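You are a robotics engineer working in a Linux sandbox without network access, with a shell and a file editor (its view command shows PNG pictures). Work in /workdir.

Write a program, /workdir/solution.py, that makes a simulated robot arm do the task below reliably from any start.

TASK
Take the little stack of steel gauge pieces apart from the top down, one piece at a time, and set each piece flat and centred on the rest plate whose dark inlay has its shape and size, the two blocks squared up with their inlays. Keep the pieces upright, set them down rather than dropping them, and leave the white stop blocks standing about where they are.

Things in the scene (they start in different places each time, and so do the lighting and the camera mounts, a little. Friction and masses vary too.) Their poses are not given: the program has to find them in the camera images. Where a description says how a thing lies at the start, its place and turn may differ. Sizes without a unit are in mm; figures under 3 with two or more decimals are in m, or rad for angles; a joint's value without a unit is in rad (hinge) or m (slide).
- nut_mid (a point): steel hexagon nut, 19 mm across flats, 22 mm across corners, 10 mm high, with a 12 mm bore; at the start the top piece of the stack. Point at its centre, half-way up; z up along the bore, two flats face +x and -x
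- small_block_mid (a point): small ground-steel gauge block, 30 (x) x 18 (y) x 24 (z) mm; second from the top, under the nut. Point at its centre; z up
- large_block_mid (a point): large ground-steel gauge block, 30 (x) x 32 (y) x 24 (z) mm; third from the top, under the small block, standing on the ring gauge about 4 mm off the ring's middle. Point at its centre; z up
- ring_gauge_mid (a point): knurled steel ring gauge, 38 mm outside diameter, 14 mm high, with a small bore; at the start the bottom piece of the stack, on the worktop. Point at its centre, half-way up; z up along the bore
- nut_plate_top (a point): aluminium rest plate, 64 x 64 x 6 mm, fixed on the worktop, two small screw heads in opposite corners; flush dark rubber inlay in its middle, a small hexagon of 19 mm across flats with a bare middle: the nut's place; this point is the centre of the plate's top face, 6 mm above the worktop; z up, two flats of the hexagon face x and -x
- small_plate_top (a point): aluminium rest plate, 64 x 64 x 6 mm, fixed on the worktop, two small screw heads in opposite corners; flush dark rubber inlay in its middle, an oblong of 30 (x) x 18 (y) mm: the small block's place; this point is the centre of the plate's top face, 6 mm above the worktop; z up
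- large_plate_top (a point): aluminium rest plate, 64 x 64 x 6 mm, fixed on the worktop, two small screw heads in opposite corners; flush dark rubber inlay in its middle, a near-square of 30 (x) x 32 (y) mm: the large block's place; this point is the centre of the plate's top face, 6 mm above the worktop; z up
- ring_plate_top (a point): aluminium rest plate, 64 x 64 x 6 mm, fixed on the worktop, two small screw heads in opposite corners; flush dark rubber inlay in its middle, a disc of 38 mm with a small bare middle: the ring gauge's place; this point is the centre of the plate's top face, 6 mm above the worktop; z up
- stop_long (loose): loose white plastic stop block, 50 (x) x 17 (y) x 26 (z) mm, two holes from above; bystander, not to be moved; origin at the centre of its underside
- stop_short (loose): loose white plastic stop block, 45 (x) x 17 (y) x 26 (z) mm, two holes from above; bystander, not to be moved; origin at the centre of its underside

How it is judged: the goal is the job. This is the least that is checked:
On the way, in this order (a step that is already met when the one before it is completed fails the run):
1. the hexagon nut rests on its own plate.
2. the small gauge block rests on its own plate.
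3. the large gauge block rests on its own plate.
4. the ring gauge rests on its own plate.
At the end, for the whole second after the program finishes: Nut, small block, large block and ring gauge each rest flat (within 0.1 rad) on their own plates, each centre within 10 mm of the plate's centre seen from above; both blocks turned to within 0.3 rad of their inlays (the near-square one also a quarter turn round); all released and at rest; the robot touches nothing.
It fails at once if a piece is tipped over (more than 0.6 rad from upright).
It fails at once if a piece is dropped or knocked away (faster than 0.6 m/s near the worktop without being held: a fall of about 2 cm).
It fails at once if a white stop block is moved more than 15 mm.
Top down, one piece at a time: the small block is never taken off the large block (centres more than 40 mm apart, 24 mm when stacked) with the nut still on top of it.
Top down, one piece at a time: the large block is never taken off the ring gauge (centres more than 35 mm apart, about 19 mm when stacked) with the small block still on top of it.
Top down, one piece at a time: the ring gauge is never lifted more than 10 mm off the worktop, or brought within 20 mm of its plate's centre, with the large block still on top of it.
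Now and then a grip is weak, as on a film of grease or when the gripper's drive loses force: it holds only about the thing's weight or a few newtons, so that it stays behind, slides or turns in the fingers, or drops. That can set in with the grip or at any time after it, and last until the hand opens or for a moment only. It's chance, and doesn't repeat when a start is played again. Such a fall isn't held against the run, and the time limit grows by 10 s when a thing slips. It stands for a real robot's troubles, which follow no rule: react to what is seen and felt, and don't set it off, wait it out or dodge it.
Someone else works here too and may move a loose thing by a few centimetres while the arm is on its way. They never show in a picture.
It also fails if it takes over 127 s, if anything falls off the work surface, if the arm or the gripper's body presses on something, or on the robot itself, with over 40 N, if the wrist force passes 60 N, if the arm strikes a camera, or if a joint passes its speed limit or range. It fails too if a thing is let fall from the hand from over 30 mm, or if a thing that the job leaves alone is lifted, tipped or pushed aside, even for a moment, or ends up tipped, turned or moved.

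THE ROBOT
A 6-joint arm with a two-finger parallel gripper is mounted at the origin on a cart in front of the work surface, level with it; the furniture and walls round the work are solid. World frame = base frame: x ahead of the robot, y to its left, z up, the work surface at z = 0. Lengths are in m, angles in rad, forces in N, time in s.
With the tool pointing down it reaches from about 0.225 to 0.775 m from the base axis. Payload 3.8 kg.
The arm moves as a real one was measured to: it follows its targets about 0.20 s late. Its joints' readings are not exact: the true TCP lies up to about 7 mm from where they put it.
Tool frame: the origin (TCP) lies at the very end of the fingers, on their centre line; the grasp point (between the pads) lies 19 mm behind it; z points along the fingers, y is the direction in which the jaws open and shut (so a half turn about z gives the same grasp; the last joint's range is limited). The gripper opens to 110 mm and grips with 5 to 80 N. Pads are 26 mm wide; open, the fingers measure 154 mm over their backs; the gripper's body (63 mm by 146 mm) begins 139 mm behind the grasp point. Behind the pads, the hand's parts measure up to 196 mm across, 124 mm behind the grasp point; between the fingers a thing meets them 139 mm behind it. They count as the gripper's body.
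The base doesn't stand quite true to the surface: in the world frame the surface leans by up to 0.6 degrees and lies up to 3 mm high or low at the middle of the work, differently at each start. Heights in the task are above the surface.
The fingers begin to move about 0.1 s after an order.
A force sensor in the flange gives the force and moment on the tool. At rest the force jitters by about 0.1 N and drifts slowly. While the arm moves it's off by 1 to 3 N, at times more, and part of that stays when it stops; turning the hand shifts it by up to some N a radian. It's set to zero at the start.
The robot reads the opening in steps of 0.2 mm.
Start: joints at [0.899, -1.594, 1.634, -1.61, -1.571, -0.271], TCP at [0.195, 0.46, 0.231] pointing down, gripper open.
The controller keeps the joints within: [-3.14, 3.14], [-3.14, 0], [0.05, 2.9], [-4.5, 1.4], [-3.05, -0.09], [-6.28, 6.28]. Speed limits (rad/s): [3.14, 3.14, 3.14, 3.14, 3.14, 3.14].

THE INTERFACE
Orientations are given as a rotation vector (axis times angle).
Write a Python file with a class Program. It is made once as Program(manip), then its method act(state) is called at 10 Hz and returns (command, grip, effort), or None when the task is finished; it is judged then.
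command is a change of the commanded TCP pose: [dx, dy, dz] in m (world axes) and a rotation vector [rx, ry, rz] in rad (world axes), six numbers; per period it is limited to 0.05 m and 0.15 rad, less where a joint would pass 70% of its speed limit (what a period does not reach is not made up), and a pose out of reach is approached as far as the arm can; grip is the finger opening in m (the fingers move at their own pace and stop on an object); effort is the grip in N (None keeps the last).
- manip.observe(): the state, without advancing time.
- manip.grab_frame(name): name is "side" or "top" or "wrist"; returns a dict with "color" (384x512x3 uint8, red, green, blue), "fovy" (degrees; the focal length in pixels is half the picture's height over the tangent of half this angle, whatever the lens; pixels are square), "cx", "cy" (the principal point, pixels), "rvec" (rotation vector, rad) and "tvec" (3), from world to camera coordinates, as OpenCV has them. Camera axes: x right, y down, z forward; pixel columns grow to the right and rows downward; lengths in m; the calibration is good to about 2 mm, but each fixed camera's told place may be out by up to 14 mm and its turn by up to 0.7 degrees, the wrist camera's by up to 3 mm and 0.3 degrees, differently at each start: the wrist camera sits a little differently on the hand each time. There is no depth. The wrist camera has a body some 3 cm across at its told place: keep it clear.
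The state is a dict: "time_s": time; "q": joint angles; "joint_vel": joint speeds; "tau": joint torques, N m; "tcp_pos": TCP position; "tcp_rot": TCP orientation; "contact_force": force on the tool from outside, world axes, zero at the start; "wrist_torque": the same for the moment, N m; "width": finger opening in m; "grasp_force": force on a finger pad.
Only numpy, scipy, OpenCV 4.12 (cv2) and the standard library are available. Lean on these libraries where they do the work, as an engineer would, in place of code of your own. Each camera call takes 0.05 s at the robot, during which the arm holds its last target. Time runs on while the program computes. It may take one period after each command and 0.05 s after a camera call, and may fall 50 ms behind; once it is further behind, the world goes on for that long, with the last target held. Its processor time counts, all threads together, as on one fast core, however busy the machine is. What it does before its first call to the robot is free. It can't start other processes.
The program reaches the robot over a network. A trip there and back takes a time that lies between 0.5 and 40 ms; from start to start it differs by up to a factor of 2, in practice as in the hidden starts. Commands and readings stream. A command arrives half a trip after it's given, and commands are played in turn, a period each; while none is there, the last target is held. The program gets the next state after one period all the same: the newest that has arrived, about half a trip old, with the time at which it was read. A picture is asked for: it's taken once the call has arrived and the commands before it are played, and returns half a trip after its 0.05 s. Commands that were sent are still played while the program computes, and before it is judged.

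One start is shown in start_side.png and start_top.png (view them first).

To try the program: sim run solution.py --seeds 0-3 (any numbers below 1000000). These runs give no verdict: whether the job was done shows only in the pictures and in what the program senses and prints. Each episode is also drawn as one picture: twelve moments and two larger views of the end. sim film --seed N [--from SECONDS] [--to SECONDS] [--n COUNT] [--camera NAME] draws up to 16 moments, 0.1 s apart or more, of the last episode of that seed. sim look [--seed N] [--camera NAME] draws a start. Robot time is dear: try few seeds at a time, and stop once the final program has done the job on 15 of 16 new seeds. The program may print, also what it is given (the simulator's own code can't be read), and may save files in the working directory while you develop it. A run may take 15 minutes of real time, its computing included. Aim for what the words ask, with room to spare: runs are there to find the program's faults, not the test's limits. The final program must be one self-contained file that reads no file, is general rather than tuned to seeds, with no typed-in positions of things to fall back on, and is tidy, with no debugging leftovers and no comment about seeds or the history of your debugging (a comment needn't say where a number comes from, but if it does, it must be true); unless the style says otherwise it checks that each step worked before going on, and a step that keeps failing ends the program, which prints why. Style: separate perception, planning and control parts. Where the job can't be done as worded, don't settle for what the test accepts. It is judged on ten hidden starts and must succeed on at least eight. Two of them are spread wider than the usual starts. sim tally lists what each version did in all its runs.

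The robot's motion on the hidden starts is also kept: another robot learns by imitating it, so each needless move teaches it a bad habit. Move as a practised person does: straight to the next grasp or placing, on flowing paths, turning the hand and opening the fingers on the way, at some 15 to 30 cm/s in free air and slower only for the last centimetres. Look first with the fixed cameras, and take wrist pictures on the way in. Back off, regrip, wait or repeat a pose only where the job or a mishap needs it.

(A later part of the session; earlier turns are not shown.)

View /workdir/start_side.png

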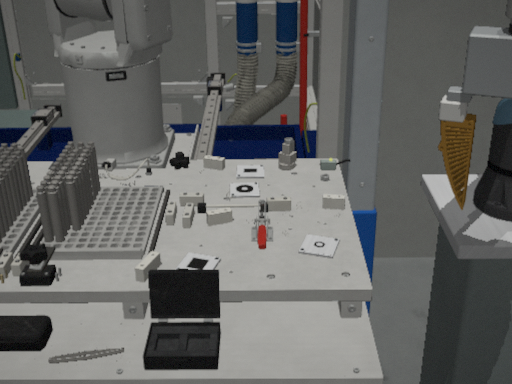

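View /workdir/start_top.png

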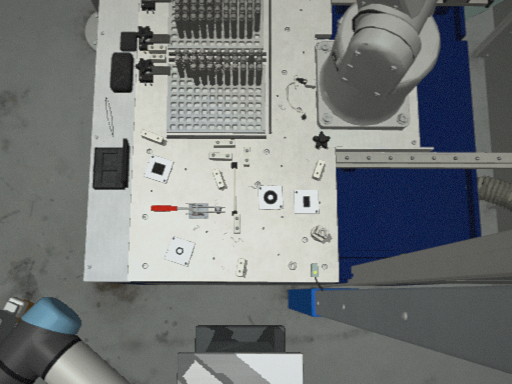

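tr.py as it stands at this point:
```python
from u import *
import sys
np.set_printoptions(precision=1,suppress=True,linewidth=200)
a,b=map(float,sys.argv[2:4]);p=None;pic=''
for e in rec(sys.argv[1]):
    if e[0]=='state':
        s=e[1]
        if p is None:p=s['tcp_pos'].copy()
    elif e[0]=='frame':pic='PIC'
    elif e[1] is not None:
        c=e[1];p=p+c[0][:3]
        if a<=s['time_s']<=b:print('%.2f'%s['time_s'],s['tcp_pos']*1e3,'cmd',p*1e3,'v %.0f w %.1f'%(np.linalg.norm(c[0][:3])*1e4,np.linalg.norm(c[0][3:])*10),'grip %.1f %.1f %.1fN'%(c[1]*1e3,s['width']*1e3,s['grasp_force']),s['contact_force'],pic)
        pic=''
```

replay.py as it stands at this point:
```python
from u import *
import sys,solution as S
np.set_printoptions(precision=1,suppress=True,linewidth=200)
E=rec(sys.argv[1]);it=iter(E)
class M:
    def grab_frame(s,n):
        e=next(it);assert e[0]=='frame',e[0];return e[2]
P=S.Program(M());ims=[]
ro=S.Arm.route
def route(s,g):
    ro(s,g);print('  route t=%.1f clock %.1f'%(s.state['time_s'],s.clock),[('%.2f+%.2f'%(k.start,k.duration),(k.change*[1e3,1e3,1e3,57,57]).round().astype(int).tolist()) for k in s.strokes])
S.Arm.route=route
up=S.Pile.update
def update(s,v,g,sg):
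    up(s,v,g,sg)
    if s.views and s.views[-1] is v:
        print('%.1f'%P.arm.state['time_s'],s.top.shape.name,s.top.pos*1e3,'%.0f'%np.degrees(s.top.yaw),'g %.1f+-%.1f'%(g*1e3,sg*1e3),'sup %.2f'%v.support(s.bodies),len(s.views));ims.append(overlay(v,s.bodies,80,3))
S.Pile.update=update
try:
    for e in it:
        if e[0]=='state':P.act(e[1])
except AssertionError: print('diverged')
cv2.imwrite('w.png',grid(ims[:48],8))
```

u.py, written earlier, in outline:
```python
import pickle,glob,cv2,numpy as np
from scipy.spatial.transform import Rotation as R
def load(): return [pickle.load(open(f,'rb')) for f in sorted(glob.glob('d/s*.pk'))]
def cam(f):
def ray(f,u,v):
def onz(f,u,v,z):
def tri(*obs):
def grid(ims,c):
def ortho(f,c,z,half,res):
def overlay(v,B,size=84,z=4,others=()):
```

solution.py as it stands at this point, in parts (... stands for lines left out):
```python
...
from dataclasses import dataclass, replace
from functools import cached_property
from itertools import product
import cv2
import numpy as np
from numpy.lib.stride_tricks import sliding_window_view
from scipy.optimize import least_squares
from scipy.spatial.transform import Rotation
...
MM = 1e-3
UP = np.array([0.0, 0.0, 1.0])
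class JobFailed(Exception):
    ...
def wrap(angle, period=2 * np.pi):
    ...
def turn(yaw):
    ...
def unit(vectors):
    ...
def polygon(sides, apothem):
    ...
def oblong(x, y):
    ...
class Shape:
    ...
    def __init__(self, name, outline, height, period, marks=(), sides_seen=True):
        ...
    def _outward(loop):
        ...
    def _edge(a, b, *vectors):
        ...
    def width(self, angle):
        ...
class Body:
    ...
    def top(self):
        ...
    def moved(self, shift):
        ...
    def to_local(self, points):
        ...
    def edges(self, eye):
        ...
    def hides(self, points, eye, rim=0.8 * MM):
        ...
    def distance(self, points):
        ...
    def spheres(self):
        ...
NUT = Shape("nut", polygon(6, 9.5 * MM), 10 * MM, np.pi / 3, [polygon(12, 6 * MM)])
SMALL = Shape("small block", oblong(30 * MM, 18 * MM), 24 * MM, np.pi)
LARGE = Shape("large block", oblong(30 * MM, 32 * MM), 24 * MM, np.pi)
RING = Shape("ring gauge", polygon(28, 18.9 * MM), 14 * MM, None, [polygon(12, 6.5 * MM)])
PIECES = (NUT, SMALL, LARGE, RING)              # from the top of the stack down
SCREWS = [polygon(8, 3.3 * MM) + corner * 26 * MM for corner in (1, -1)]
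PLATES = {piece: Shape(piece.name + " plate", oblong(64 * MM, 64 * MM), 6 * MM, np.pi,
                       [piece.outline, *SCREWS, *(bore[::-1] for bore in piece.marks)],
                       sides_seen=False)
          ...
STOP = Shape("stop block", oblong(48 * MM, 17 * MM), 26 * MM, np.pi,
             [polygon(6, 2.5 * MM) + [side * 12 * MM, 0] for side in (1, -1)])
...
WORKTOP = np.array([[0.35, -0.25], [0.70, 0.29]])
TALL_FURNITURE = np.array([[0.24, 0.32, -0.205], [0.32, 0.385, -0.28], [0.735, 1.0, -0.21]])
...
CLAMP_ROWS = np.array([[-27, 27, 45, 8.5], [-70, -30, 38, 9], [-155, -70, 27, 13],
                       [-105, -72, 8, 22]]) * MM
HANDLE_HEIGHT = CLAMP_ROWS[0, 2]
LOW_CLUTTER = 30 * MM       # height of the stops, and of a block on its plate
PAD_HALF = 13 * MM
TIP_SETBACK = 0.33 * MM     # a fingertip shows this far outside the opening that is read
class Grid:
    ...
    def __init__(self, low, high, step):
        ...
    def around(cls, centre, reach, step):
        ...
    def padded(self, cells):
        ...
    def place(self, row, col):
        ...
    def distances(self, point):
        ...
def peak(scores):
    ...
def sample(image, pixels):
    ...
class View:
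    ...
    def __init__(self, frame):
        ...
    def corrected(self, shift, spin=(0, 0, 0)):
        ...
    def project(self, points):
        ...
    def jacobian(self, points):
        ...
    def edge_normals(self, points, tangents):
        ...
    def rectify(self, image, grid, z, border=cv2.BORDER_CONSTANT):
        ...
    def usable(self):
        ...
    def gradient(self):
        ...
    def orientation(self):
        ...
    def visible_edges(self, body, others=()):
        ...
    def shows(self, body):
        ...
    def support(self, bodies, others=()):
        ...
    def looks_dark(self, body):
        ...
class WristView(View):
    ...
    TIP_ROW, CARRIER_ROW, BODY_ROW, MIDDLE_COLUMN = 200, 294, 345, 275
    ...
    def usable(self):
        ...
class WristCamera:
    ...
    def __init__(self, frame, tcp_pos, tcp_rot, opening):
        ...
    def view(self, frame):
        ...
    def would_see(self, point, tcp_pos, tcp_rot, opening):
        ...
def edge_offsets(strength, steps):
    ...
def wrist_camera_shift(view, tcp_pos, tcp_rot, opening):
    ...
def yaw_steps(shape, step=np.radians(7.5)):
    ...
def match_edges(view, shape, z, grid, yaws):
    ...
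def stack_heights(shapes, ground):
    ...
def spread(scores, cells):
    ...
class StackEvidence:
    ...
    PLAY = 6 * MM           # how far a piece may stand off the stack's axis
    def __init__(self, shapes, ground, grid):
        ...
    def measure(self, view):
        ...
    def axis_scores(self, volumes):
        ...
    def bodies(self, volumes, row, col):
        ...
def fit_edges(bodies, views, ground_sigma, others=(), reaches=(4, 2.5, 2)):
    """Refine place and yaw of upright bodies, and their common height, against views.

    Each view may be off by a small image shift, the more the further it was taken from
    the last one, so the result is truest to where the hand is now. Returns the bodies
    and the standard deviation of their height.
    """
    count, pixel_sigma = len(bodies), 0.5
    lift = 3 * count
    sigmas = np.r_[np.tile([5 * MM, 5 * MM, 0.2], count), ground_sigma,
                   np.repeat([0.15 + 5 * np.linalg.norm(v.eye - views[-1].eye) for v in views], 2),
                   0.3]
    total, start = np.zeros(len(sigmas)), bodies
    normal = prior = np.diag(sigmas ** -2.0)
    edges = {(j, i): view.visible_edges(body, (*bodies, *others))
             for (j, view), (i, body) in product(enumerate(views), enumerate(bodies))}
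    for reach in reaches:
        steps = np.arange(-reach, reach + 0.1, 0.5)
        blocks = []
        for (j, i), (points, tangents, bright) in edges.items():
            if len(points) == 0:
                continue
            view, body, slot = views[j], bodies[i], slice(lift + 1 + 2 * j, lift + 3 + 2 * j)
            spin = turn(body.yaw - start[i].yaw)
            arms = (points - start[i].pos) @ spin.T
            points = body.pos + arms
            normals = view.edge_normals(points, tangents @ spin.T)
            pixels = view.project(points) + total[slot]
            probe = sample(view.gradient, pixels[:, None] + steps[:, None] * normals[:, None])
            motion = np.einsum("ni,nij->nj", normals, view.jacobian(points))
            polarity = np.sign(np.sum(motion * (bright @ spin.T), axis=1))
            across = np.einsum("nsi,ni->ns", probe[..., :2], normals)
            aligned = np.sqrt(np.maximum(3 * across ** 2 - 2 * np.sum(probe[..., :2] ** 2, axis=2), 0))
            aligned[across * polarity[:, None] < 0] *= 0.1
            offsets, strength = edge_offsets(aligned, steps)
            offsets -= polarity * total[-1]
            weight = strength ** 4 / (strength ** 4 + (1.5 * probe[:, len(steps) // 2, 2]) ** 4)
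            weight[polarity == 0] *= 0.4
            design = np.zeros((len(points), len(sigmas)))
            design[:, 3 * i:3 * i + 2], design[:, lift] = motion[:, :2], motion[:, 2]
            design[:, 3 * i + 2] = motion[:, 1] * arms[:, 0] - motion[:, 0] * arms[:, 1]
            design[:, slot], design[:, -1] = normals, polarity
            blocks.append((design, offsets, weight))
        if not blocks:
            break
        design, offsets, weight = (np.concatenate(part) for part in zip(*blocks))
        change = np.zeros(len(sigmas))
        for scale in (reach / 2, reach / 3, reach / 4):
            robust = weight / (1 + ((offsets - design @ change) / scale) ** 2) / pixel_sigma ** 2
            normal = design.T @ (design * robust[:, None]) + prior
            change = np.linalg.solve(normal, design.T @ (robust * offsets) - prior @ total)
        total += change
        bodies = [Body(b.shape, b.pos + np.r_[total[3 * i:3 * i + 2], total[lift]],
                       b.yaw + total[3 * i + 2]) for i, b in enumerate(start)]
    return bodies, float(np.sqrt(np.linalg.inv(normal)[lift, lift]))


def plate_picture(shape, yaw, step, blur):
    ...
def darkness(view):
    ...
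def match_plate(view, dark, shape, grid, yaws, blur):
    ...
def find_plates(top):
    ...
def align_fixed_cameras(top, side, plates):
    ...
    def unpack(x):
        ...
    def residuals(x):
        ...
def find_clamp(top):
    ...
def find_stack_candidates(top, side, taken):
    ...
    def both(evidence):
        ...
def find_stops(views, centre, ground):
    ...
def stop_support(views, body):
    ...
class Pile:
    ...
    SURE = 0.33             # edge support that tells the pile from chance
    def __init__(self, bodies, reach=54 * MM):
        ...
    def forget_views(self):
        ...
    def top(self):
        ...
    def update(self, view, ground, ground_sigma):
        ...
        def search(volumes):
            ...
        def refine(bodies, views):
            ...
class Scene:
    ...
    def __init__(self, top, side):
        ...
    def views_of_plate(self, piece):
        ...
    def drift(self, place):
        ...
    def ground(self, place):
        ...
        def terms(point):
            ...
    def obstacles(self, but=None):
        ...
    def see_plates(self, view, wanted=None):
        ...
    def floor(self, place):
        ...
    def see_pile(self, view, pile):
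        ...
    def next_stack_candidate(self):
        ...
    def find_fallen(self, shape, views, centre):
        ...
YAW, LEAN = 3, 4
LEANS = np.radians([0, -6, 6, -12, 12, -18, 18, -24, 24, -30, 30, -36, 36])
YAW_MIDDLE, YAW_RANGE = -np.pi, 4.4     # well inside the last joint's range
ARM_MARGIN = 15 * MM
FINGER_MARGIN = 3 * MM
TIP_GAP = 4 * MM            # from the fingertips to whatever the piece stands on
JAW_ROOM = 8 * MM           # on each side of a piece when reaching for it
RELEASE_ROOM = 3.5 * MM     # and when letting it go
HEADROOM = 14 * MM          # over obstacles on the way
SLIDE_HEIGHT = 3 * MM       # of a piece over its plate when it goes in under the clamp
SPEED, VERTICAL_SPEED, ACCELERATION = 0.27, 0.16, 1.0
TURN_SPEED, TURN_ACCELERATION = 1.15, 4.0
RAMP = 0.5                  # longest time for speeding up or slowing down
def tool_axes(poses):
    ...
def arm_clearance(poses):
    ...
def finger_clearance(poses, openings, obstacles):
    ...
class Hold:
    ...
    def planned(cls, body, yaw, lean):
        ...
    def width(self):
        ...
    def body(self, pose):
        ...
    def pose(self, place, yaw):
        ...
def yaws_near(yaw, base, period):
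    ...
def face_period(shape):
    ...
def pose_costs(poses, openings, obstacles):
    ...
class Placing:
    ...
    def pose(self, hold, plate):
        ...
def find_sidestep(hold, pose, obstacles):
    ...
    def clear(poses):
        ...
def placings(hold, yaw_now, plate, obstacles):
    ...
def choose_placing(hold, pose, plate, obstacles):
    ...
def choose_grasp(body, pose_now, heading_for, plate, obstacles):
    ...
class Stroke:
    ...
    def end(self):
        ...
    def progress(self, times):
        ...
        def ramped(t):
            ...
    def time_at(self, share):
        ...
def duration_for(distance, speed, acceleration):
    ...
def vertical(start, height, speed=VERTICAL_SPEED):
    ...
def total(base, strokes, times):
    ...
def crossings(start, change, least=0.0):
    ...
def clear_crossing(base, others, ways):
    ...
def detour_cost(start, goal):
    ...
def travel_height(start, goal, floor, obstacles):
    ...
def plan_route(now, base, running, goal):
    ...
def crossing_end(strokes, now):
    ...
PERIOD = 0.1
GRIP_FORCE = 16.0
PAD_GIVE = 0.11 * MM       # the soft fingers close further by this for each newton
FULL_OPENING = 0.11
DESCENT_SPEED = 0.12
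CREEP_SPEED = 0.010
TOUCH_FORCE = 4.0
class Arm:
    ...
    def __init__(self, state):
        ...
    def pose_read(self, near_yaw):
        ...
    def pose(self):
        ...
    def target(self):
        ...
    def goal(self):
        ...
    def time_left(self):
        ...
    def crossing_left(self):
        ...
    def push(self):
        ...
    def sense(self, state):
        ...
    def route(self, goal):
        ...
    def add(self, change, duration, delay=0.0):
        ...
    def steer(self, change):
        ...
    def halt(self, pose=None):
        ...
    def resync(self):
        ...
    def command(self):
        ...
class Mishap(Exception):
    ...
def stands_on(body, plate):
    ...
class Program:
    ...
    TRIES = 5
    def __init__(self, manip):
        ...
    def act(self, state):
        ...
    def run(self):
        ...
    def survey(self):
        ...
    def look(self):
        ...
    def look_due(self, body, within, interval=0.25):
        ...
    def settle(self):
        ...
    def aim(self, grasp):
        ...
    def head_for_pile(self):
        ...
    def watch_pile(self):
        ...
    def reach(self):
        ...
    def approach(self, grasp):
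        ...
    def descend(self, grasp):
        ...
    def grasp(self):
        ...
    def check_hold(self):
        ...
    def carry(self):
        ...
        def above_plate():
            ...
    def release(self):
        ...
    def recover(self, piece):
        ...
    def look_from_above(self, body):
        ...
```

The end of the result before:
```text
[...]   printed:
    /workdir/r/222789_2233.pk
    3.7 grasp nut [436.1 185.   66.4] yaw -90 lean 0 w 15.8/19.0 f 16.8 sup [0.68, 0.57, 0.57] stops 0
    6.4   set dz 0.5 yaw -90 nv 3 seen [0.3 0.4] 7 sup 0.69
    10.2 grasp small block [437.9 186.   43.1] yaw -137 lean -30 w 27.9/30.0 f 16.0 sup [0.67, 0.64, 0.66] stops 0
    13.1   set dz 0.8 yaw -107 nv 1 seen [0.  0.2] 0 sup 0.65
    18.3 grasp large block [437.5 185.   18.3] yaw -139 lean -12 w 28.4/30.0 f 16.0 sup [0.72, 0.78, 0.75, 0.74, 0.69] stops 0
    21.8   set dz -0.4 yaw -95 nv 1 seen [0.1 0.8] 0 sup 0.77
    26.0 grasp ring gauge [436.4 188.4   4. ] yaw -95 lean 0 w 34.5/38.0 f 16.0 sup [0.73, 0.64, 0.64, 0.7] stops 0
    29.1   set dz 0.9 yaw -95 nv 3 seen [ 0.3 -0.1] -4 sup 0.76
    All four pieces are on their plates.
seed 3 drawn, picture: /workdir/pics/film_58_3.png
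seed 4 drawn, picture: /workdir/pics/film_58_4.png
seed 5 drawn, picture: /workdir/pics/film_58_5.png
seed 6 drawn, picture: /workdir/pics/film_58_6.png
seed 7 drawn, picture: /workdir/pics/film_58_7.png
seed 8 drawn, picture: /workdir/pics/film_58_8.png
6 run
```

```bash
cd /workdir; python3 tr.py _2189 3.8 6.5;python3 tr.py _2193 24.9 29; python3 replay.py _2189 | grep -v route; sim film --seed 4 --from 4.4 --to 7.4 --n 12 --camera wrist
```

View /workdir/w.png

View /workdir/pics/film_58_4.png

```text
3.80 [559.5 -52.8 122.1] cmd [561.1 -53.1 108.9] v 88 w 0.1 grip 35.0 84.5 0.0N [0.5 2.3 1.9] 
3.90 [560.7 -53.3 119.9] cmd [561.1 -53.   97.2] v 116 w 0.0 grip 35.0 46.6 0.0N [0.4 2.9 0.7] PIC
4.05 [561.1 -53.3 112.4] cmd [561.1 -52.8  86.5] v 107 w 0.0 grip 35.0 35.4 0.0N [0.7 2.5 1.2] 
4.15 [561.3 -53.2 105.2] cmd [561.2 -52.6  79.9] v 67 w 0.0 grip 35.0 35.0 0.0N [-0.3  1.6  1.7] 
4.25 [561.2 -53.   95.9] cmd [561.2 -52.6  77.6] v 23 w 0.0 grip 35.0 35.0 0.0N [0.8 2.3 0.5] 
4.35 [561.2 -52.8  87.5] cmd [561.2 -52.6  77.5] v 1 w 0.0 grip 35.0 35.0 0.0N [0.3 2.3 0.5] 
4.45 [561.1 -52.7  82. ] cmd [561.2 -52.6  77.5] v 0 w 0.0 grip 35.0 35.0 0.0N [0.4 2.6 0.9] 
4.55 [561.1 -52.6  79.3] cmd [561.2 -52.6  77.5] v 0 w 0.0 grip 5.0 35.0 0.0N [0.8 3.  0.8] 
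4.65 [561.1 -52.6  78.2] cmd [561.2 -52.6  77.5] v 0 w 0.0 grip 5.0 35.0 0.0N [0.8 3.  1.4] 
4.75 [561.2 -52.6  77.8] cmd [561.2 -52.6  77.5] v 0 w 0.0 grip 5.0 15.4 16.0N [0.8 3.1 2.9] 
4.85 [561.2 -52.6  77.7] cmd [561.2 -52.6  80.3] v 28 w 0.0 grip 5.0 15.4 16.1N [0.3 2.9 3.8] 
4.95 [561.2 -52.6  77.8] cmd [561.2 -52.6  88.9] v 86 w 0.0 grip 5.0 15.4 16.1N [0.6 3.  2. ] 
5.05 [561.1 -52.6  79. ] cmd [561.2 -52.6  91.7] v 27 w 0.0 grip 110.0 11.9 14.7N [0.9 3.1 0. ] 
5.15 [561.1 -52.6  83.3] cmd [561.2 -52.6 100.8] v 91 w 0.0 grip 110.0 6.4 1.2N [0.4 3.9 0.8] 
5.25 [561.2 -52.6  88.1] cmd [561.7 -52.  104.5] v 38 w 0.0 grip 110.0 32.3 0.0N [0.9 2.4 0.6] 
5.35 [561.2 -52.5  94. ] cmd [563.2 -50.1 104.5] v 24 w 0.0 grip 110.0 72.4 0.0N [0.  2.1 0.6] 
5.45 [561.6 -52.3  99.5] cmd [563.7 -49.4 104.5] v 8 w 0.0 grip 110.0 104.1 0.0N [0.4 2.6 0.7] 
5.55 [562.3 -51.3 102.5] cmd [563.7 -49.4 104.5] v 0 w 0.0 grip 110.0 109.3 0.0N [0.5 2.5 1.3] 
5.65 [563.  -50.3 103.8] cmd [563.7 -49.4 104.5] v 0 w 0.0 grip 110.0 110.0 0.0N [0.9 2.8 0.5] 
5.75 [563.4 -49.8 104.2] cmd [563.7 -49.4 107.1] v 26 w 0.0 grip 110.0 110.0 0.0N [0.6 2.9 0.8] PIC
6.01 [563.6 -49.5 104.6] cmd [563.7 -49.4 116.9] v 99 w 0.0 grip 110.0 110.0 0.0N [0.4 2.5 0.3] 
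6.11 [563.6 -49.4 106. ] cmd [563.7 -49.4 123.1] v 62 w 0.0 grip 110.0 110.0 0.0N [ 0.4  2.5 -0.1] 
6.21 [563.7 -49.4 110.8] cmd [563.7 -49.3 123.4] v 3 w 0.3 grip 110.0 110.0 0.0N [1.5 3.1 1. ] PIC
6.36 [563.8 -49.5 119.1] cmd [563.6 -48.9 123.4] v 4 w 0.7 grip 110.0 110.0 0.0N [-0.2  1.5  1.8] 
6.46 [563.8 -49.4 121.7] cmd [563.5 -48.4 123.4] v 5 w 1.0 grip 110.0 110.0 0.0N [0.4 2.3 0.8] 
24.98 [443.1 226.4  14.5] cmd [443.2 226.4  12. ] v 0 w 0.0 grip 53.8 53.9 0.0N [-2.7  0.5  0.1] 
25.07 [443.1 226.5  12.9] cmd [443.2 226.4  12. ] v 0 w 0.0 grip 24.0 53.9 0.0N [-3.1  1.1  1.1] 
25.18 [443.1 226.4  12.3] cmd [443.2 226.4  12. ] v 0 w 0.0 grip 24.0 53.9 0.0N [-3.5  1.3  0.9] 
25.27 [443.1 226.5  12.1] cmd [443.2 226.4  12. ] v 0 w 0.0 grip 24.0 34.3 16.0N [-4.   0.9  2. ] 
25.38 [443.2 226.5  12.1] cmd [443.2 226.4  12.7] v 7 w 0.0 grip 24.0 34.3 16.0N [-4.1  0.8  3. ] 
25.48 [443.2 226.5  12.1] cmd [443.2 226.4  17.2] v 45 w 0.0 grip 24.0 34.3 16.0N [-3.7  0.9  2.4] 
25.57 [443.1 226.5  12.4] cmd [443.2 226.4  27.4] v 102 w 0.0 grip 24.0 33.2 11.4N [-3.1  1.  -0.1] 
25.68 [443.1 226.4  14.8] cmd [443.2 226.4  42.1] v 147 w 0.0 grip 24.0 33.2 8.4N [-3.3  0.6  0.2] 
25.77 [443.  226.4  20.8] cmd [443.2 226.4  42.9] v 9 w 0.0 grip 44.8 30.1 15.9N [-3.5  0.5 -1.6] 
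25.88 [443.2 226.5  30.5] cmd [443.2 226.4  48.4] v 55 w 0.0 grip 44.8 30.1 15.9N [-3.8  0.3 -0.6] 
25.98 [443.4 226.5  37.9] cmd [443.2 226.4  60.1] v 117 w 0.0 grip 44.8 42.5 0.0N [-3.7 -0.   0.7] 
26.07 [443.2 226.5  43.7] cmd [443.2 226.4  75.6] v 155 w 0.0 grip 44.8 44.4 0.0N [-3.9  0.4 -0.5] 
26.18 [443.2 226.5  51.8] cmd [443.2 226.4  90.1] v 145 w 0.0 grip 44.8 44.7 0.0N [-3.4  0.2 -1.3] 
26.27 [443.3 226.5  63.5] cmd [443.2 226.5  99.5] v 94 w 0.0 grip 110.0 44.9 0.0N [-2.8 -0.5 -0.9] 
26.38 [443.5 226.5  76.9] cmd [443.2 226.5 102.8] v 33 w 0.0 grip 110.0 44.9 0.0N [-3.9  1.  -1.2] 
26.48 [443.6 226.5  88.7] cmd [443.2 226.5 103. ] v 2 w 0.0 grip 110.0 70.8 0.0N [-4.8  0.5  0.9] 
26.57 [443.5 226.5  96.5] cmd [443.2 226.5 103. ] v 0 w 0.0 grip 110.0 103.2 0.0N [-3.1  0.8  0.4] 
26.68 [443.4 226.5 100.4] cmd [443.2 226.5 103. ] v 0 w 0.0 grip 110.0 109.1 0.0N [-3.8  1.   0.4] PIC
26.82 [443.2 226.5 102.4] cmd [442.7 226.9 101.8] v 14 w 0.0 grip 110.0 110.0 0.0N [-3.2  0.8  0.3] PIC
26.98 [443.2 226.5 102.8] cmd [441.2 228.4  94.5] v 76 w 0.0 grip 110.0 110.0 0.0N [-3.3  0.7  0.6] 
27.07 [443.  226.8 102.2] cmd [440.7 228.9  80.5] v 140 w 0.0 grip 110.0 110.0 0.0N [-3.7  0.1  0.8] 
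27.18 [442.3 227.5  98.4] cmd [440.6 228.9  65.2] v 153 w 0.0 grip 110.0 110.0 0.0N [-2.4  0.3  1.6] PIC
27.32 [441.2 228.5  86.3] cmd [440.6 228.9  55.1] v 101 w 0.0 grip 110.0 110.0 0.0N [-4.4  0.3  2.2] 
27.43 [441.1 228.9  76.2] cmd [440.6 228.9  52.1] v 30 w 0.0 grip 110.0 110.0 0.0N [-3.9  1.  -0.9] 
27.52 [440.8 228.9  65.4] cmd [440.6 228.9  51.2] v 9 w 0.0 grip 53.8 110.0 0.0N [-4.4  1.1 -0.3] PIC
27.68 [440.5 228.9  55.8] cmd [440.6 228.9  46.1] v 51 w 0.0 grip 53.8 110.0 0.0N [-2.9  0.2 -0.6] 
27.77 [440.6 228.9  52.9] cmd [440.6 228.9  36. ] v 101 w 0.0 grip 53.8 84.0 0.0N [-4.   0.3  0.6] 
27.88 [440.6 228.9  49.4] cmd [440.6 228.9  24.3] v 117 w 0.0 grip 53.8 58.1 0.0N [-3.7 -0.2  0.7] PIC
28.02 [440.7 228.9  40.3] cmd [440.6 228.9  15.7] v 87 w 0.0 grip 53.8 53.9 0.0N [-2.6  0.4  0.6] 
28.12 [440.8 228.9  32.6] cmd [440.6 228.9  12.2] v 34 w 0.0 grip 53.8 53.9 0.0N [-4.1  0.5  0.3] 
28.23 [440.7 228.9  24. ] cmd [440.6 228.9  12. ] v 3 w 0.0 grip 53.8 53.9 0.0N [-3.   0.9 -0.3] 
28.32 [440.5 228.9  17.7] cmd [440.6 228.9  12. ] v 0 w 0.0 grip 53.8 53.9 0.0N [-2.7  0.7  0.1] 
28.43 [440.5 228.9  14.3] cmd [440.6 228.9  12. ] v 0 w 0.0 grip 53.8 53.9 0.0N [-3.2  1.1 -0.9] 
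28.52 [440.5 228.9  12.8] cmd [440.6 228.9  12. ] v 0 w 0.0 grip 24.0 53.9 0.0N [-3.5  0.7 -0.1] 
28.62 [440.6 228.9  12.3] cmd [440.6 228.9  12. ] v 0 w 0.0 grip 24.0 53.9 0.0N [-3.4  0.  -0.3] 
28.73 [440.6 228.9  12.1] cmd [440.6 228.9  12. ] v 0 w 0.0 grip 24.0 32.8 16.4N [-3.8  0.   0.2] 
28.82 [440.6 228.9  12.1] cmd [440.6 228.9  12.7] v 7 w 0.0 grip 24.0 32.8 16.0N [-3.7 -0.3  0.8] 
28.93 [440.6 228.9  12.1] cmd [440.6 228.9  17.2] v 45 w 0.0 grip 24.0 32.8 16.0N [-3.7 -0.2  0.3] 
3.2 nut [563.9 -50.7  68.5] 23 g 6.5+-1.4 sup 0.45 1
3.5 nut [563.6 -49.9  69.2] 21 g 7.1+-1.2 sup 0.56 2
3.9 nut [563.7 -49.4  69.5] 21 g 7.5+-0.9 sup 0.59 3
5.0 s, nut: it slipped out of the fingers
5.8 nut [564.5 -48.9  69.4] 26 g 7.5+-0.9 sup 0.47 1
5.8 nut [564.1 -42.9  69.4] 48 g 7.4+-0.9 sup 0.56 2
6.2 nut [564.1 -43.   69.6] 48 g 7.6+-0.8 sup 0.55 1
6.6 nut [564.1 -42.8  69.7] 47 g 7.8+-0.8 sup 0.49 2
6.9 nut [564.3 -42.9  69.7] 48 g 7.8+-0.8 sup 0.54 3
8.1 s, nut: the fingers closed on 5 mm instead of 19
8.9 nut [565.4 -47.   69.7] 1 g 7.8+-0.8 sup 0.40 1
8.9 nut [565.8 -47.7  69.8] -1 g 7.7+-0.8 sup 0.42 2
9.3 nut [485.2  24.5  69.4] 6 g 7.4+-0.7 sup 0.26 1
9.7 nut [485.1  24.5  69.4] 7 g 7.4+-0.7 sup 0.16 2
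10.0 nut [485.   25.   69.4] 7 g 7.4+-0.7 sup 0.02 3
10.4 nut [505.9  73.9  69.4] 56 g 7.4+-0.7 sup 0.20 4
10.7 nut [494.1  66.6  69.2] 13 g 7.2+-0.8 sup 0.27 5
11.1 nut [494.9  66.8  69.3] 8 g 7.2+-0.8 sup 0.27 5
11.4 nut [495.1  67.1  69.2] 3 g 7.2+-0.8 sup 0.26 5
11.4 s, nut: it is not where it was expected
12.3 nut [520.8 124.5  69.2] 30 g 7.2+-0.8 sup 0.28 1
12.3 nut [520.8 124.4  69. ] 30 g 7.0+-1.0 sup 0.29 2
12.8 nut [632.5  23.   69.5] -2 g 7.6+-1.0 sup 0.10 1
13.1 nut [679.9  53.7  69.6] 8 g 7.5+-1.1 sup 0.24 2
13.4 nut [681.1  54.6  69.2] 15 g 7.4+-1.5 sup 0.07 3
13.8 nut [681.1  54.5  69.5] 17 g 7.4+-1.5 sup 0.14 4
14.2 nut [666.8  54.6  69.2] 50 g 7.4+-1.5 sup 0.31 5
14.5 nut [666.4  54.4  69.1] 47 g 7.4+-1.5 sup 0.33 5
14.9 nut [666.   54.   69.5] 51 g 7.7+-1.3 sup 0.31 5
15.2 nut [665.5  53.7  69.6] 59 g 7.7+-1.3 sup 0.24 5
15.6 nut [650.3  49.5  69.7] 52 g 7.7+-1.3 sup 0.36 1
15.9 nut [649.5  49.9  69.6] 52 g 7.7+-1.2 sup 0.21 2
16.3 nut [679.3  56.7  69.7] 15 g 7.7+-1.2 sup 0.21 3
16.6 nut [677.   47.8  69.7] 25 g 7.7+-1.4 sup 0.27 4
17.0 nut [676.8  47.6  69.7] 22 g 7.7+-1.3 sup 0.28 5
17.3 nut [676.2  61.5  69.6] 31 g 7.7+-1.4 sup 0.31 5
17.5 s, nut: it is not where it was expected
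18.2 nut [698.5  58.8  69.7] 0 g 7.7+-1.4 sup 0.36 1
18.2 nut [698.7  59.   69.8] 1 g 7.8+-1.5 sup 0.39 2
18.6 nut [699.3  26.2  70. ] 0 g 8.0+-1.1 sup 0.25 1
19.0 nut [697.4  25.5  69.8] 3 g 7.8+-1.5 sup 0.23 2
19.3 nut [700.9  40.1  69.8] 60 g 7.8+-1.5 sup 0.38 1
19.7 nut [700.8  39.3  69.7] 59 g 7.9+-1.5 sup 0.38 2
20.0 nut [700.7  36.5  69.7] 58 g 7.8+-1.5 sup 0.27 3
21.2 s, nut: the fingers closed on 6 mm instead of 19
22.0 nut [735.6  13.7  69.9] 31 g 7.8+-1.5 sup 0.40 1
22.0 nut [735.   -3.8  70. ] 23 g 7.9+-1.7 sup 0.39 2
Stopping: the nut could not be placed in 5 tries.
picture: /workdir/pics/part_1_4.png
```

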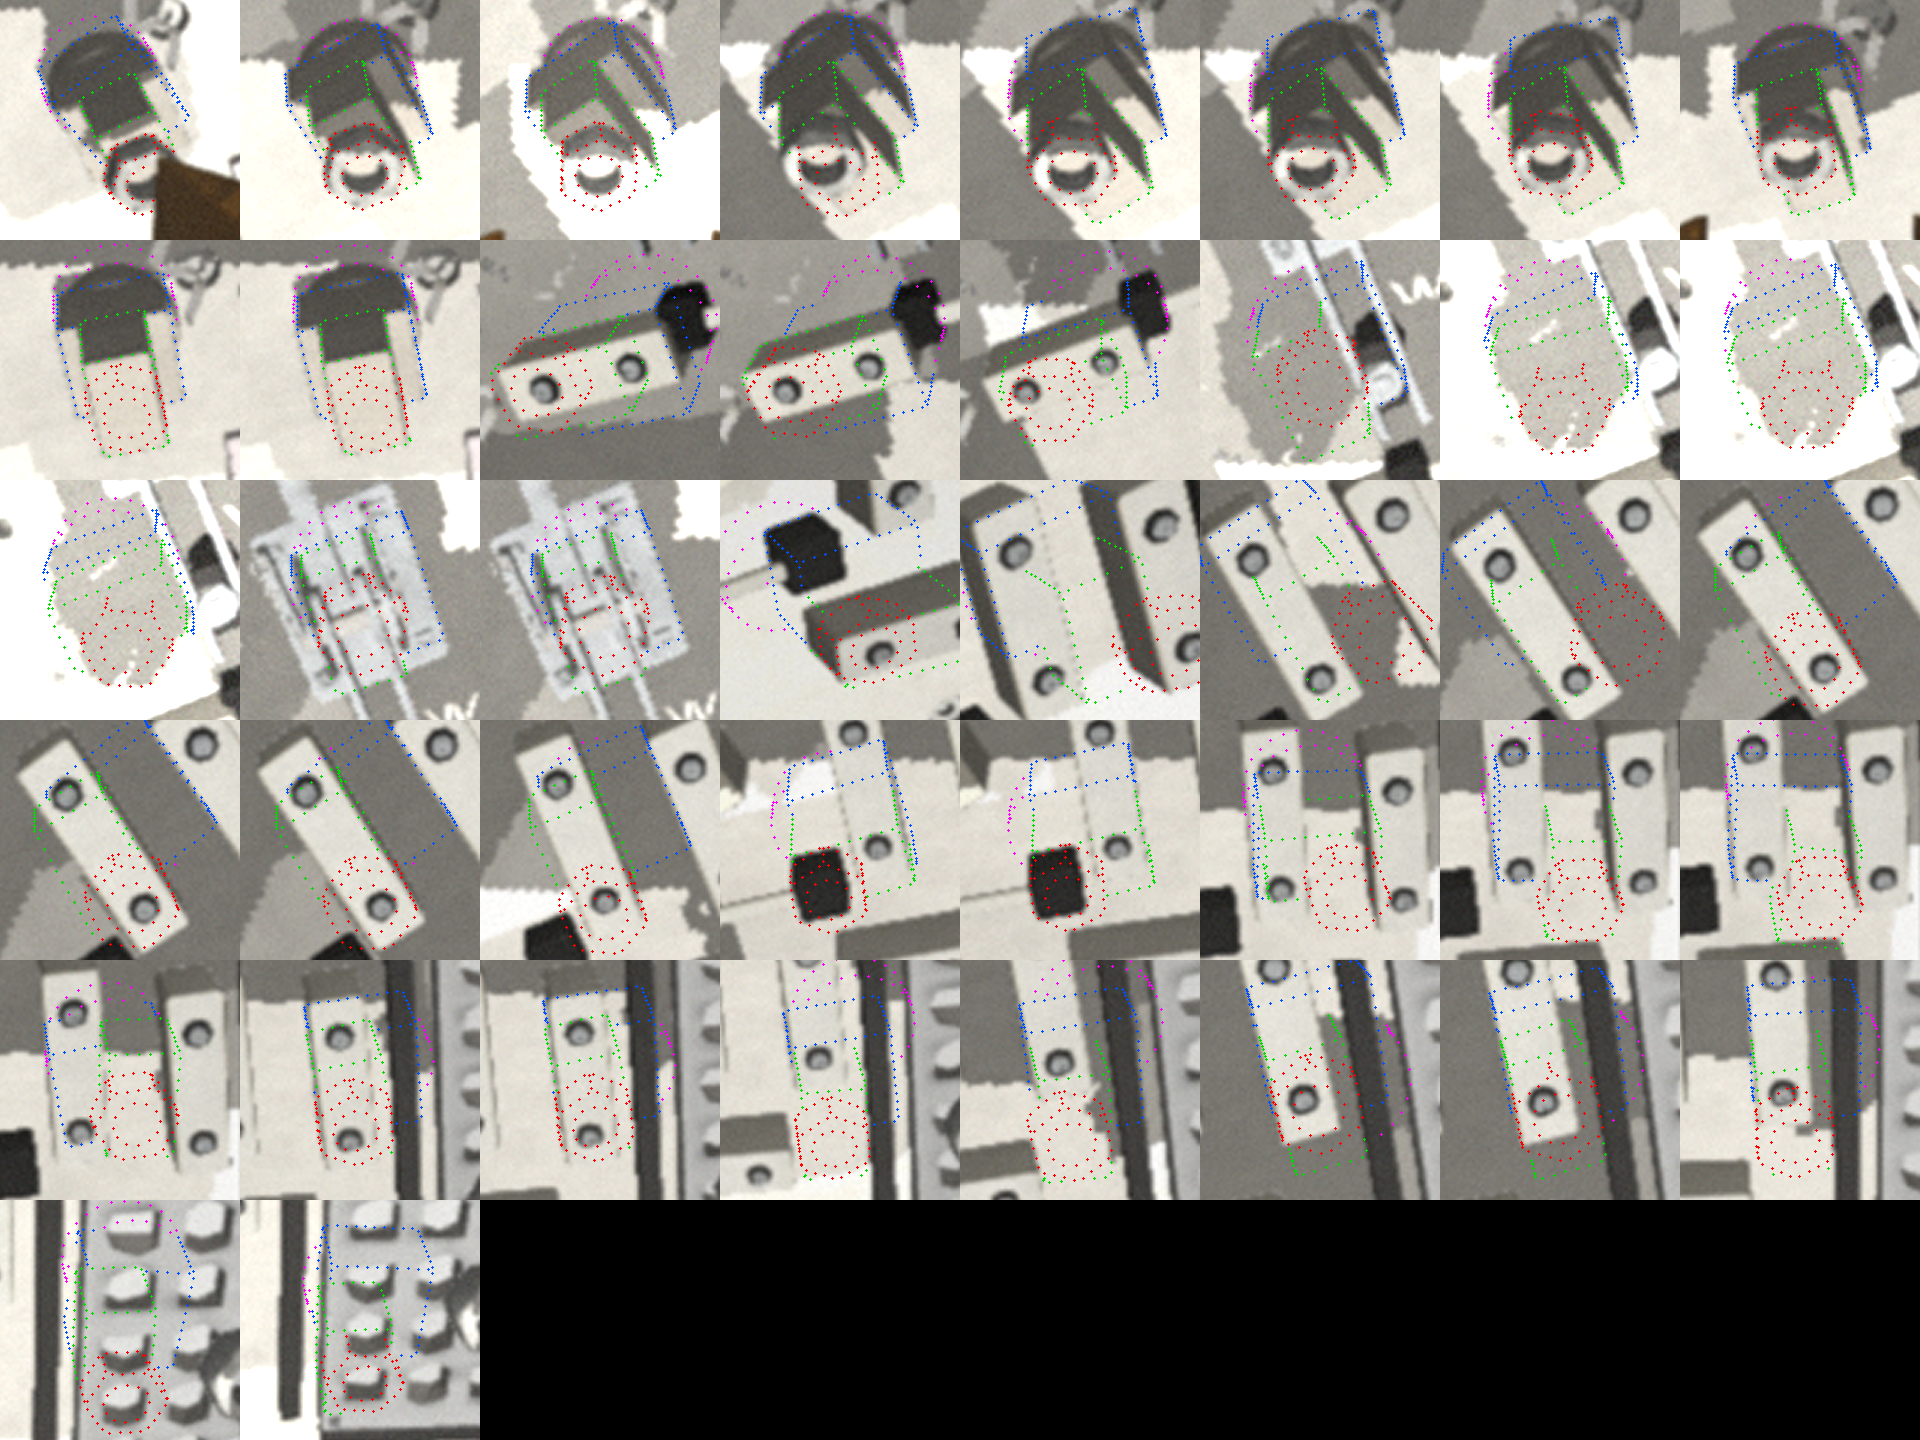

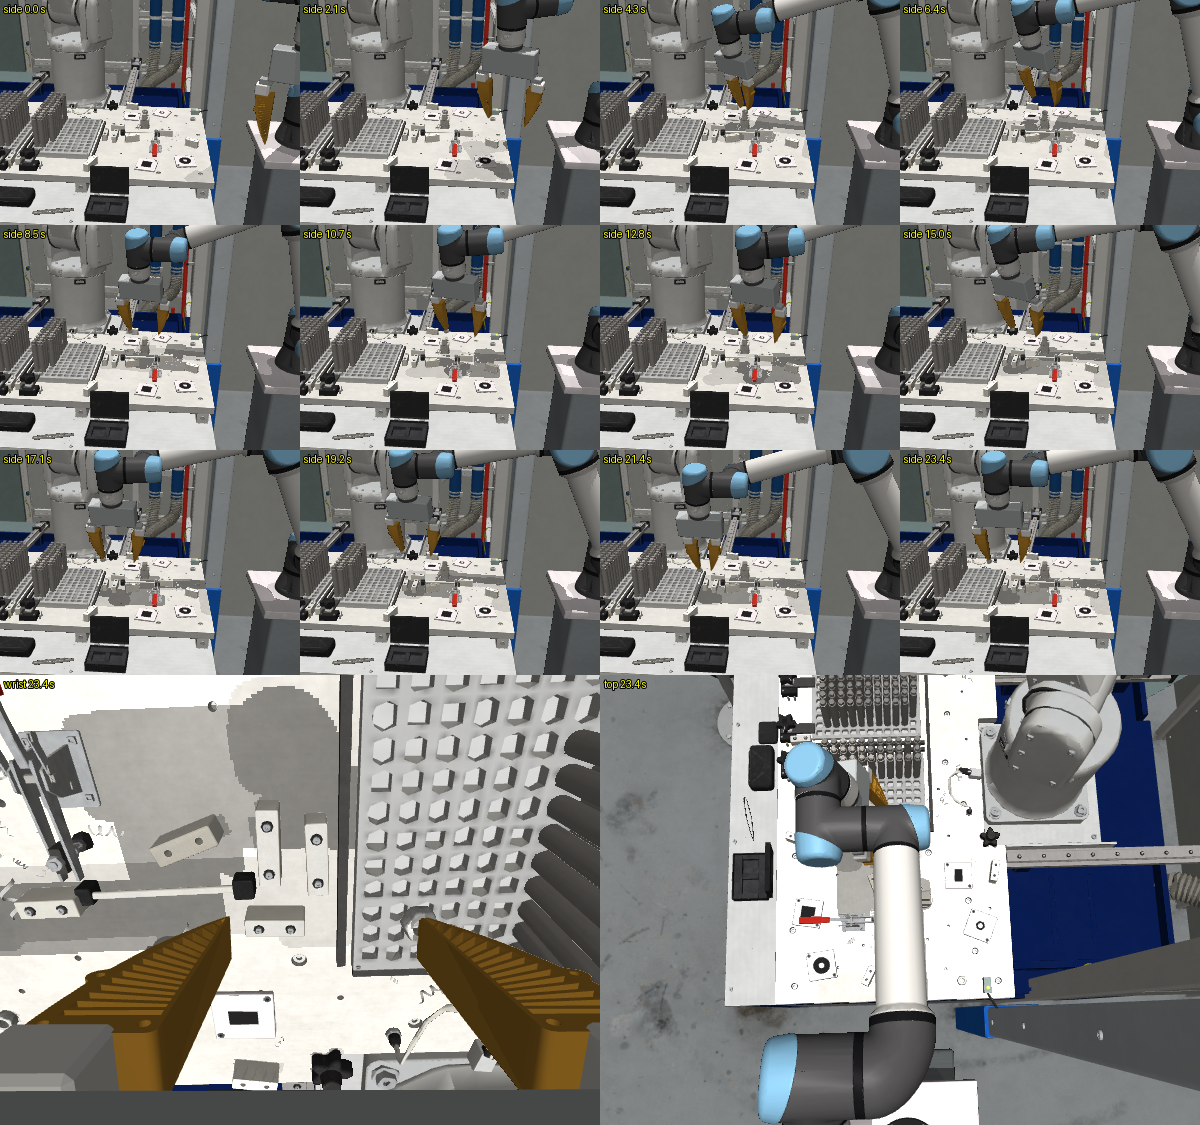

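```bash
cd /workdir; python3 tr.py _2189 6.9 8.4; cp pics/part_1_4.png a.png; sim film --seed 4 --from 7.4 --to 8.5 --n 12 --camera wrist
```

View /workdir/a.png

View /workdir/pics/part_2_4.png

```text
6.91 [563.7 -47.8 120.7] cmd [563.2 -46.8  98.2] v 117 w 0.1 grip 35.0 46.4 0.0N [1.8 2.  2. ] PIC
7.06 [563.4 -47.1 113.4] cmd [563.2 -46.8  87.3] v 109 w 0.0 grip 35.0 35.4 0.0N [1.4 0.5 2.6] 
7.16 [563.5 -46.9 106.1] cmd [563.2 -46.8  80.3] v 70 w 0.0 grip 35.0 35.0 0.0N [1.5 0.5 1.3] 
7.26 [563.4 -46.8  96.8] cmd [563.2 -46.8  77.9] v 24 w 0.0 grip 35.0 35.0 0.0N [1.4 1.  1.9] 
7.36 [563.3 -46.8  88.2] cmd [563.2 -46.8  77.8] v 1 w 0.0 grip 35.0 35.0 0.0N [2.  0.8 1. ] 
7.46 [563.2 -46.7  82.5] cmd [563.2 -46.8  77.8] v 0 w 0.0 grip 35.0 35.0 0.0N [1.4 1.  0.9] 
7.56 [563.2 -46.7  79.7] cmd [563.2 -46.8  77.8] v 0 w 0.0 grip 5.0 35.0 0.0N [1.3 1.1 1.2] 
7.66 [563.2 -46.7  78.5] cmd [563.2 -46.8  77.8] v 0 w 0.0 grip 5.0 35.0 0.0N [1.5 1.  1.3] 
7.76 [563.2 -46.8  78. ] cmd [563.2 -46.8  77.8] v 0 w 0.0 grip 5.0 13.0 14.4N [2.  0.8 1. ] 
7.86 [563.3 -46.8  78. ] cmd [563.2 -46.8  77.8] v 0 w 0.0 grip 5.0 6.4 6.5N [1.5 0.8 2.4] 
7.96 [563.3 -46.8  78. ] cmd [563.2 -46.8  77.8] v 0 w 0.0 grip 5.0 5.3 3.6N [1.4 1.  2.3] 
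8.06 [563.3 -46.8  77.9] cmd [563.2 -46.8  79.8] v 20 w 0.0 grip 110.0 5.1 3.7N [1.9 1.  2.2] 
8.16 [563.3 -46.8  78. ] cmd [563.2 -46.8  90.1] v 104 w 0.0 grip 110.0 5.1 3.7N [2.1 1.  1.7] 
8.26 [563.1 -46.7  79. ] cmd [563.4 -46.  104.9] v 148 w 0.0 grip 110.0 31.0 0.7N [2.1 1.8 0.1] 
8.36 [563.1 -46.7  84.1] cmd [564.1 -43.6 113.6] v 91 w 0.0 grip 110.0 71.1 0.7N [ 1.3  1.6 -0.2] 
picture: /workdir/pics/part_2_4.png
```

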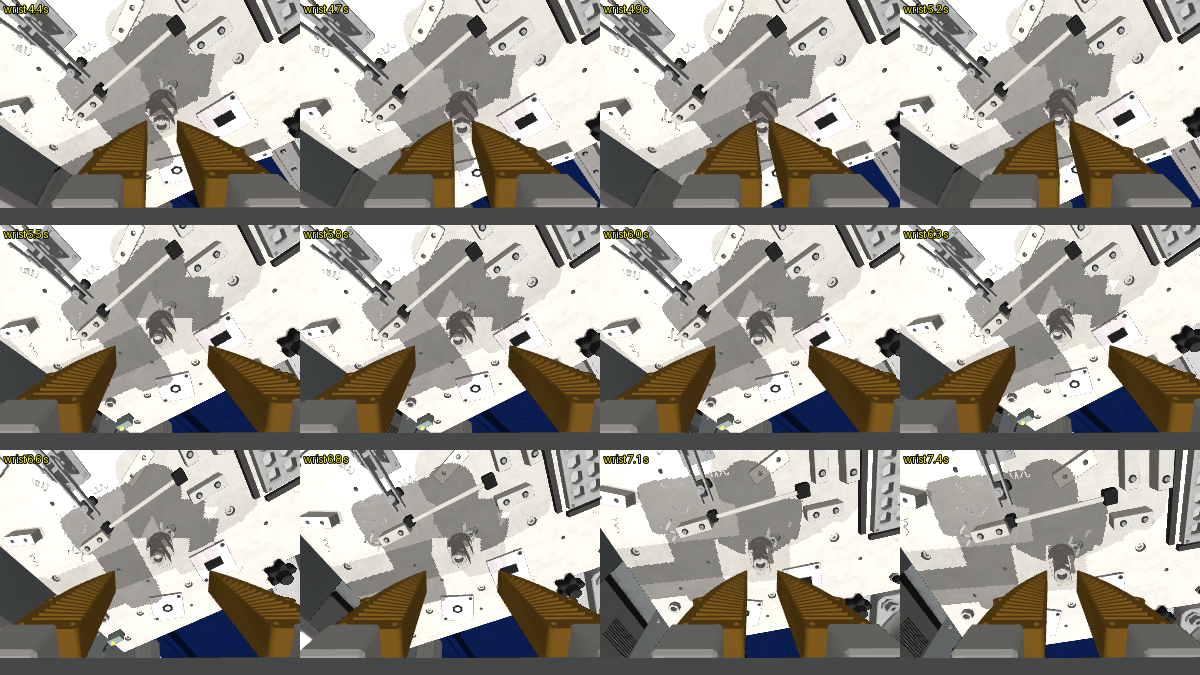

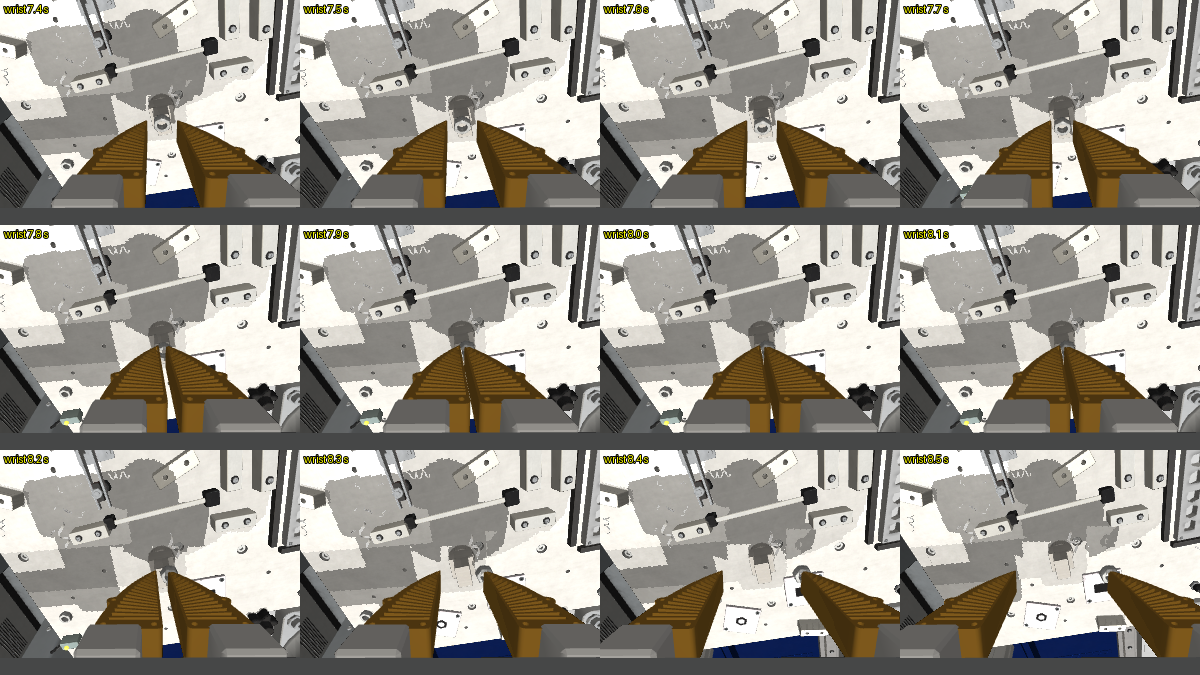

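```bash
cd /workdir; cat > mkset.py <<'E'
from u import *
import sys,solution as S,io,contextlib
out=[];rng=np.random.default_rng(0)
for n in ('_2186','_2190','_2193','_2223','_2233','_2082','_2083','_2084'):
    it=iter(rec(n))
    class M:
        def grab_frame(s,n):
            e=next(it)
            while e[0]!='frame': e=next(it)
            return e[2]
    P=S.Program(M())
    if not hasattr(S,'up'): S.up=S.Pile.update
    def update(s,v,g,sg):
        S.up(s,v,g,sg)
        if s.views and s.views[-1] is v and v.support(s.bodies)>.3:
            out.append((n,1,v,s.bodies[:]))
            for k in range(6):
                p=s.top.pos+np.r_[rng.uniform(-.15,.15,2),0]
                if np.linalg.norm(p-s.top.pos)<.085 or min([np.linalg.norm((p-b.pos)[:2]) for b in P.scene.placed.values()]+[1])<.0: continue
                q=S.Pile([b.moved(p-s.top.pos) for b in s.bodies],.04);S.up(q,v,g,sg)
                if q.views: out.append((n,0,v,q.bodies))
    S.Pile.update=update
    try:
        for e in it:
            if e[0]=='state':P.act(e[1])
    except Exception as e: print(n,type(e))
    if n=='_2233':break
pickle.dump([(n,l,v,[(S.PIECES.index(b.shape),b.pos,b.yaw) for b in B]) for n,l,v,B in out],open('set.pk','wb'))
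print(len(out),sum(o[1] for o in out))
E
python3 mkset.py
cat > bench.py <<'E'
from u import *
from solution import *
np.set_printoptions(precision=2,suppress=True,linewidth=200)
A=[(n,l,v,[Body(PIECES[i],p,y) for i,p,y in B]) for n,l,v,B in pickle.load(open('set.pk','rb'))]
def sc(v,B,fl,wrong,unk,pw,nms):
    P,T,Br=(np.vstack(p) for p in zip(*[v.visible_edges(b,B) for b in B]))
    n=v.edge_normals(P,T);pol=np.sign(np.einsum('ni,nij,nj->n',n,v.jacobian(P),Br));px=v.project(P)
    g=sample(v.gradient,px[:,None]+np.array([0,-1.5,1.5])[:,None]*n[:,None]);a=np.einsum('nsi,ni->ns',g[...,:2],n);m2=(g[:,0,:2]**2).sum(1)
    a0=a[:,0];s=m2/(m2+(fl*g[:,0,2])**2)*(a0**2/(m2+1e-9))**pw
    s=np.where(a0*pol<0,s*wrong,s)
    if nms: s=s*np.clip(np.abs(a0)/(np.max(a[:,1:]*np.sign(a0)[:,None],1).clip(1e-6)),0,1)**nms
    w=np.where(pol==0,unk,1);return (w*s).sum()/w.sum()
for name,f in [('cur',lambda v,B:v.support(B))]+[(str(p),lambda v,B,p=p:sc(v,B,*p)) for p in [(1,1,1,3,0),(1,0,1,3,0),(1,0,.3,3,0),(.5,0,.3,3,0),(.5,0,1,3,0),(.5,0,.5,6,0),(.5,0,.5,3,2),(.35,0,.5,3,2),(.5,.3,.5,3,2),(.5,0,.5,6,2)]]:
    o=''
    for k in (4,3,2,1):
        t=np.array([f(v,B) for n,l,v,B in A if l and len(B)==k]);x=np.array([f(v,B) for n,l,v,B in A if not l and len(B)==k])
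        o+=' | %s %s'%(np.percentile(t,[0,10,50]),np.percentile(x,[50,90,100]))
    print('%-22s'%name,o)
E
python3 bench.py
```

```text
All four pieces are on their plates.
_2190 <class 'cv2.error'>
_2193 <class 'cv2.error'>
_2223 <class 'cv2.error'>
All four pieces are on their plates.
173 51
cur                     | [0.51 0.53 0.57] [0.2  0.29 0.4 ] | [0.54 0.56 0.64] [0.24 0.35 0.63] | [0.4  0.42 0.66] [0.24 0.41 0.44] | [0.34 0.36 0.6 ] [0.21 0.34 0.71]
(1, 1, 1, 3, 0)         | [0.57 0.58 0.65] [0.28 0.39 0.53] | [0.56 0.57 0.69] [0.34 0.42 0.67] | [0.45 0.48 0.68] [0.32 0.46 0.51] | [0.37 0.43 0.62] [0.26 0.43 0.73]
(1, 0, 1, 3, 0)         | [0.55 0.56 0.6 ] [0.21 0.32 0.42] | [0.51 0.53 0.68] [0.27 0.34 0.35] | [0.42 0.46 0.67] [0.27 0.42 0.45] | [0.37 0.42 0.61] [0.18 0.3  0.5 ]
(1, 0, 0.3, 3, 0)       | [0.56 0.58 0.64] [0.19 0.29 0.38] | [0.49 0.51 0.65] [0.21 0.32 0.45] | [0.41 0.47 0.73] [0.28 0.43 0.49] | [0.33 0.4  0.58] [0.17 0.27 0.51]
(0.5, 0, 0.3, 3, 0)     | [0.6  0.61 0.66] [0.21 0.32 0.4 ] | [0.56 0.58 0.71] [0.22 0.34 0.46] | [0.48 0.52 0.76] [0.31 0.45 0.51] | [0.47 0.49 0.62] [0.19 0.3  0.55]
(0.5, 0, 1, 3, 0)       | [0.59 0.6  0.62] [0.24 0.35 0.45] | [0.58 0.61 0.71] [0.28 0.35 0.37] | [0.49 0.53 0.72] [0.3  0.44 0.47] | [0.49 0.53 0.65] [0.21 0.31 0.51]
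(0.5, 0, 0.5, 6, 0)     | [0.52 0.54 0.58] [0.18 0.28 0.37] | [0.5  0.53 0.66] [0.22 0.32 0.4 ] | [0.43 0.47 0.7 ] [0.25 0.37 0.45] | [0.41 0.45 0.56] [0.16 0.25 0.51]
(0.5, 0, 0.5, 3, 2)     | [0.5  0.54 0.59] [0.16 0.26 0.32] | [0.53 0.55 0.62] [0.2  0.3  0.37] | [0.45 0.48 0.69] [0.23 0.34 0.41] | [0.36 0.42 0.52] [0.13 0.24 0.52]
(0.35, 0, 0.5, 3, 2)    | [0.5  0.55 0.59] [0.16 0.28 0.32] | [0.54 0.57 0.64] [0.21 0.31 0.38] | [0.47 0.49 0.7 ] [0.23 0.35 0.42] | [0.36 0.44 0.54] [0.14 0.25 0.54]
(0.5, 0.3, 0.5, 3, 2)   | [0.51 0.55 0.6 ] [0.18 0.29 0.34] | [0.55 0.56 0.63] [0.23 0.34 0.38] | [0.46 0.49 0.7 ] [0.25 0.35 0.41] | [0.37 0.43 0.53] [0.18 0.27 0.53]
(0.5, 0, 0.5, 6, 2)     | [0.44 0.48 0.53] [0.13 0.24 0.29] | [0.47 0.5  0.58] [0.17 0.28 0.36] | [0.41 0.44 0.65] [0.19 0.31 0.38] | [0.34 0.37 0.48] [0.11 0.21 0.51]
/workdir/solution.py:486: RuntimeWarning: invalid value encountered in divide
  weight = strength ** 4 / (strength ** 4 + (1.5 * probe[:, len(steps) // 2, 2]) ** 4)
```

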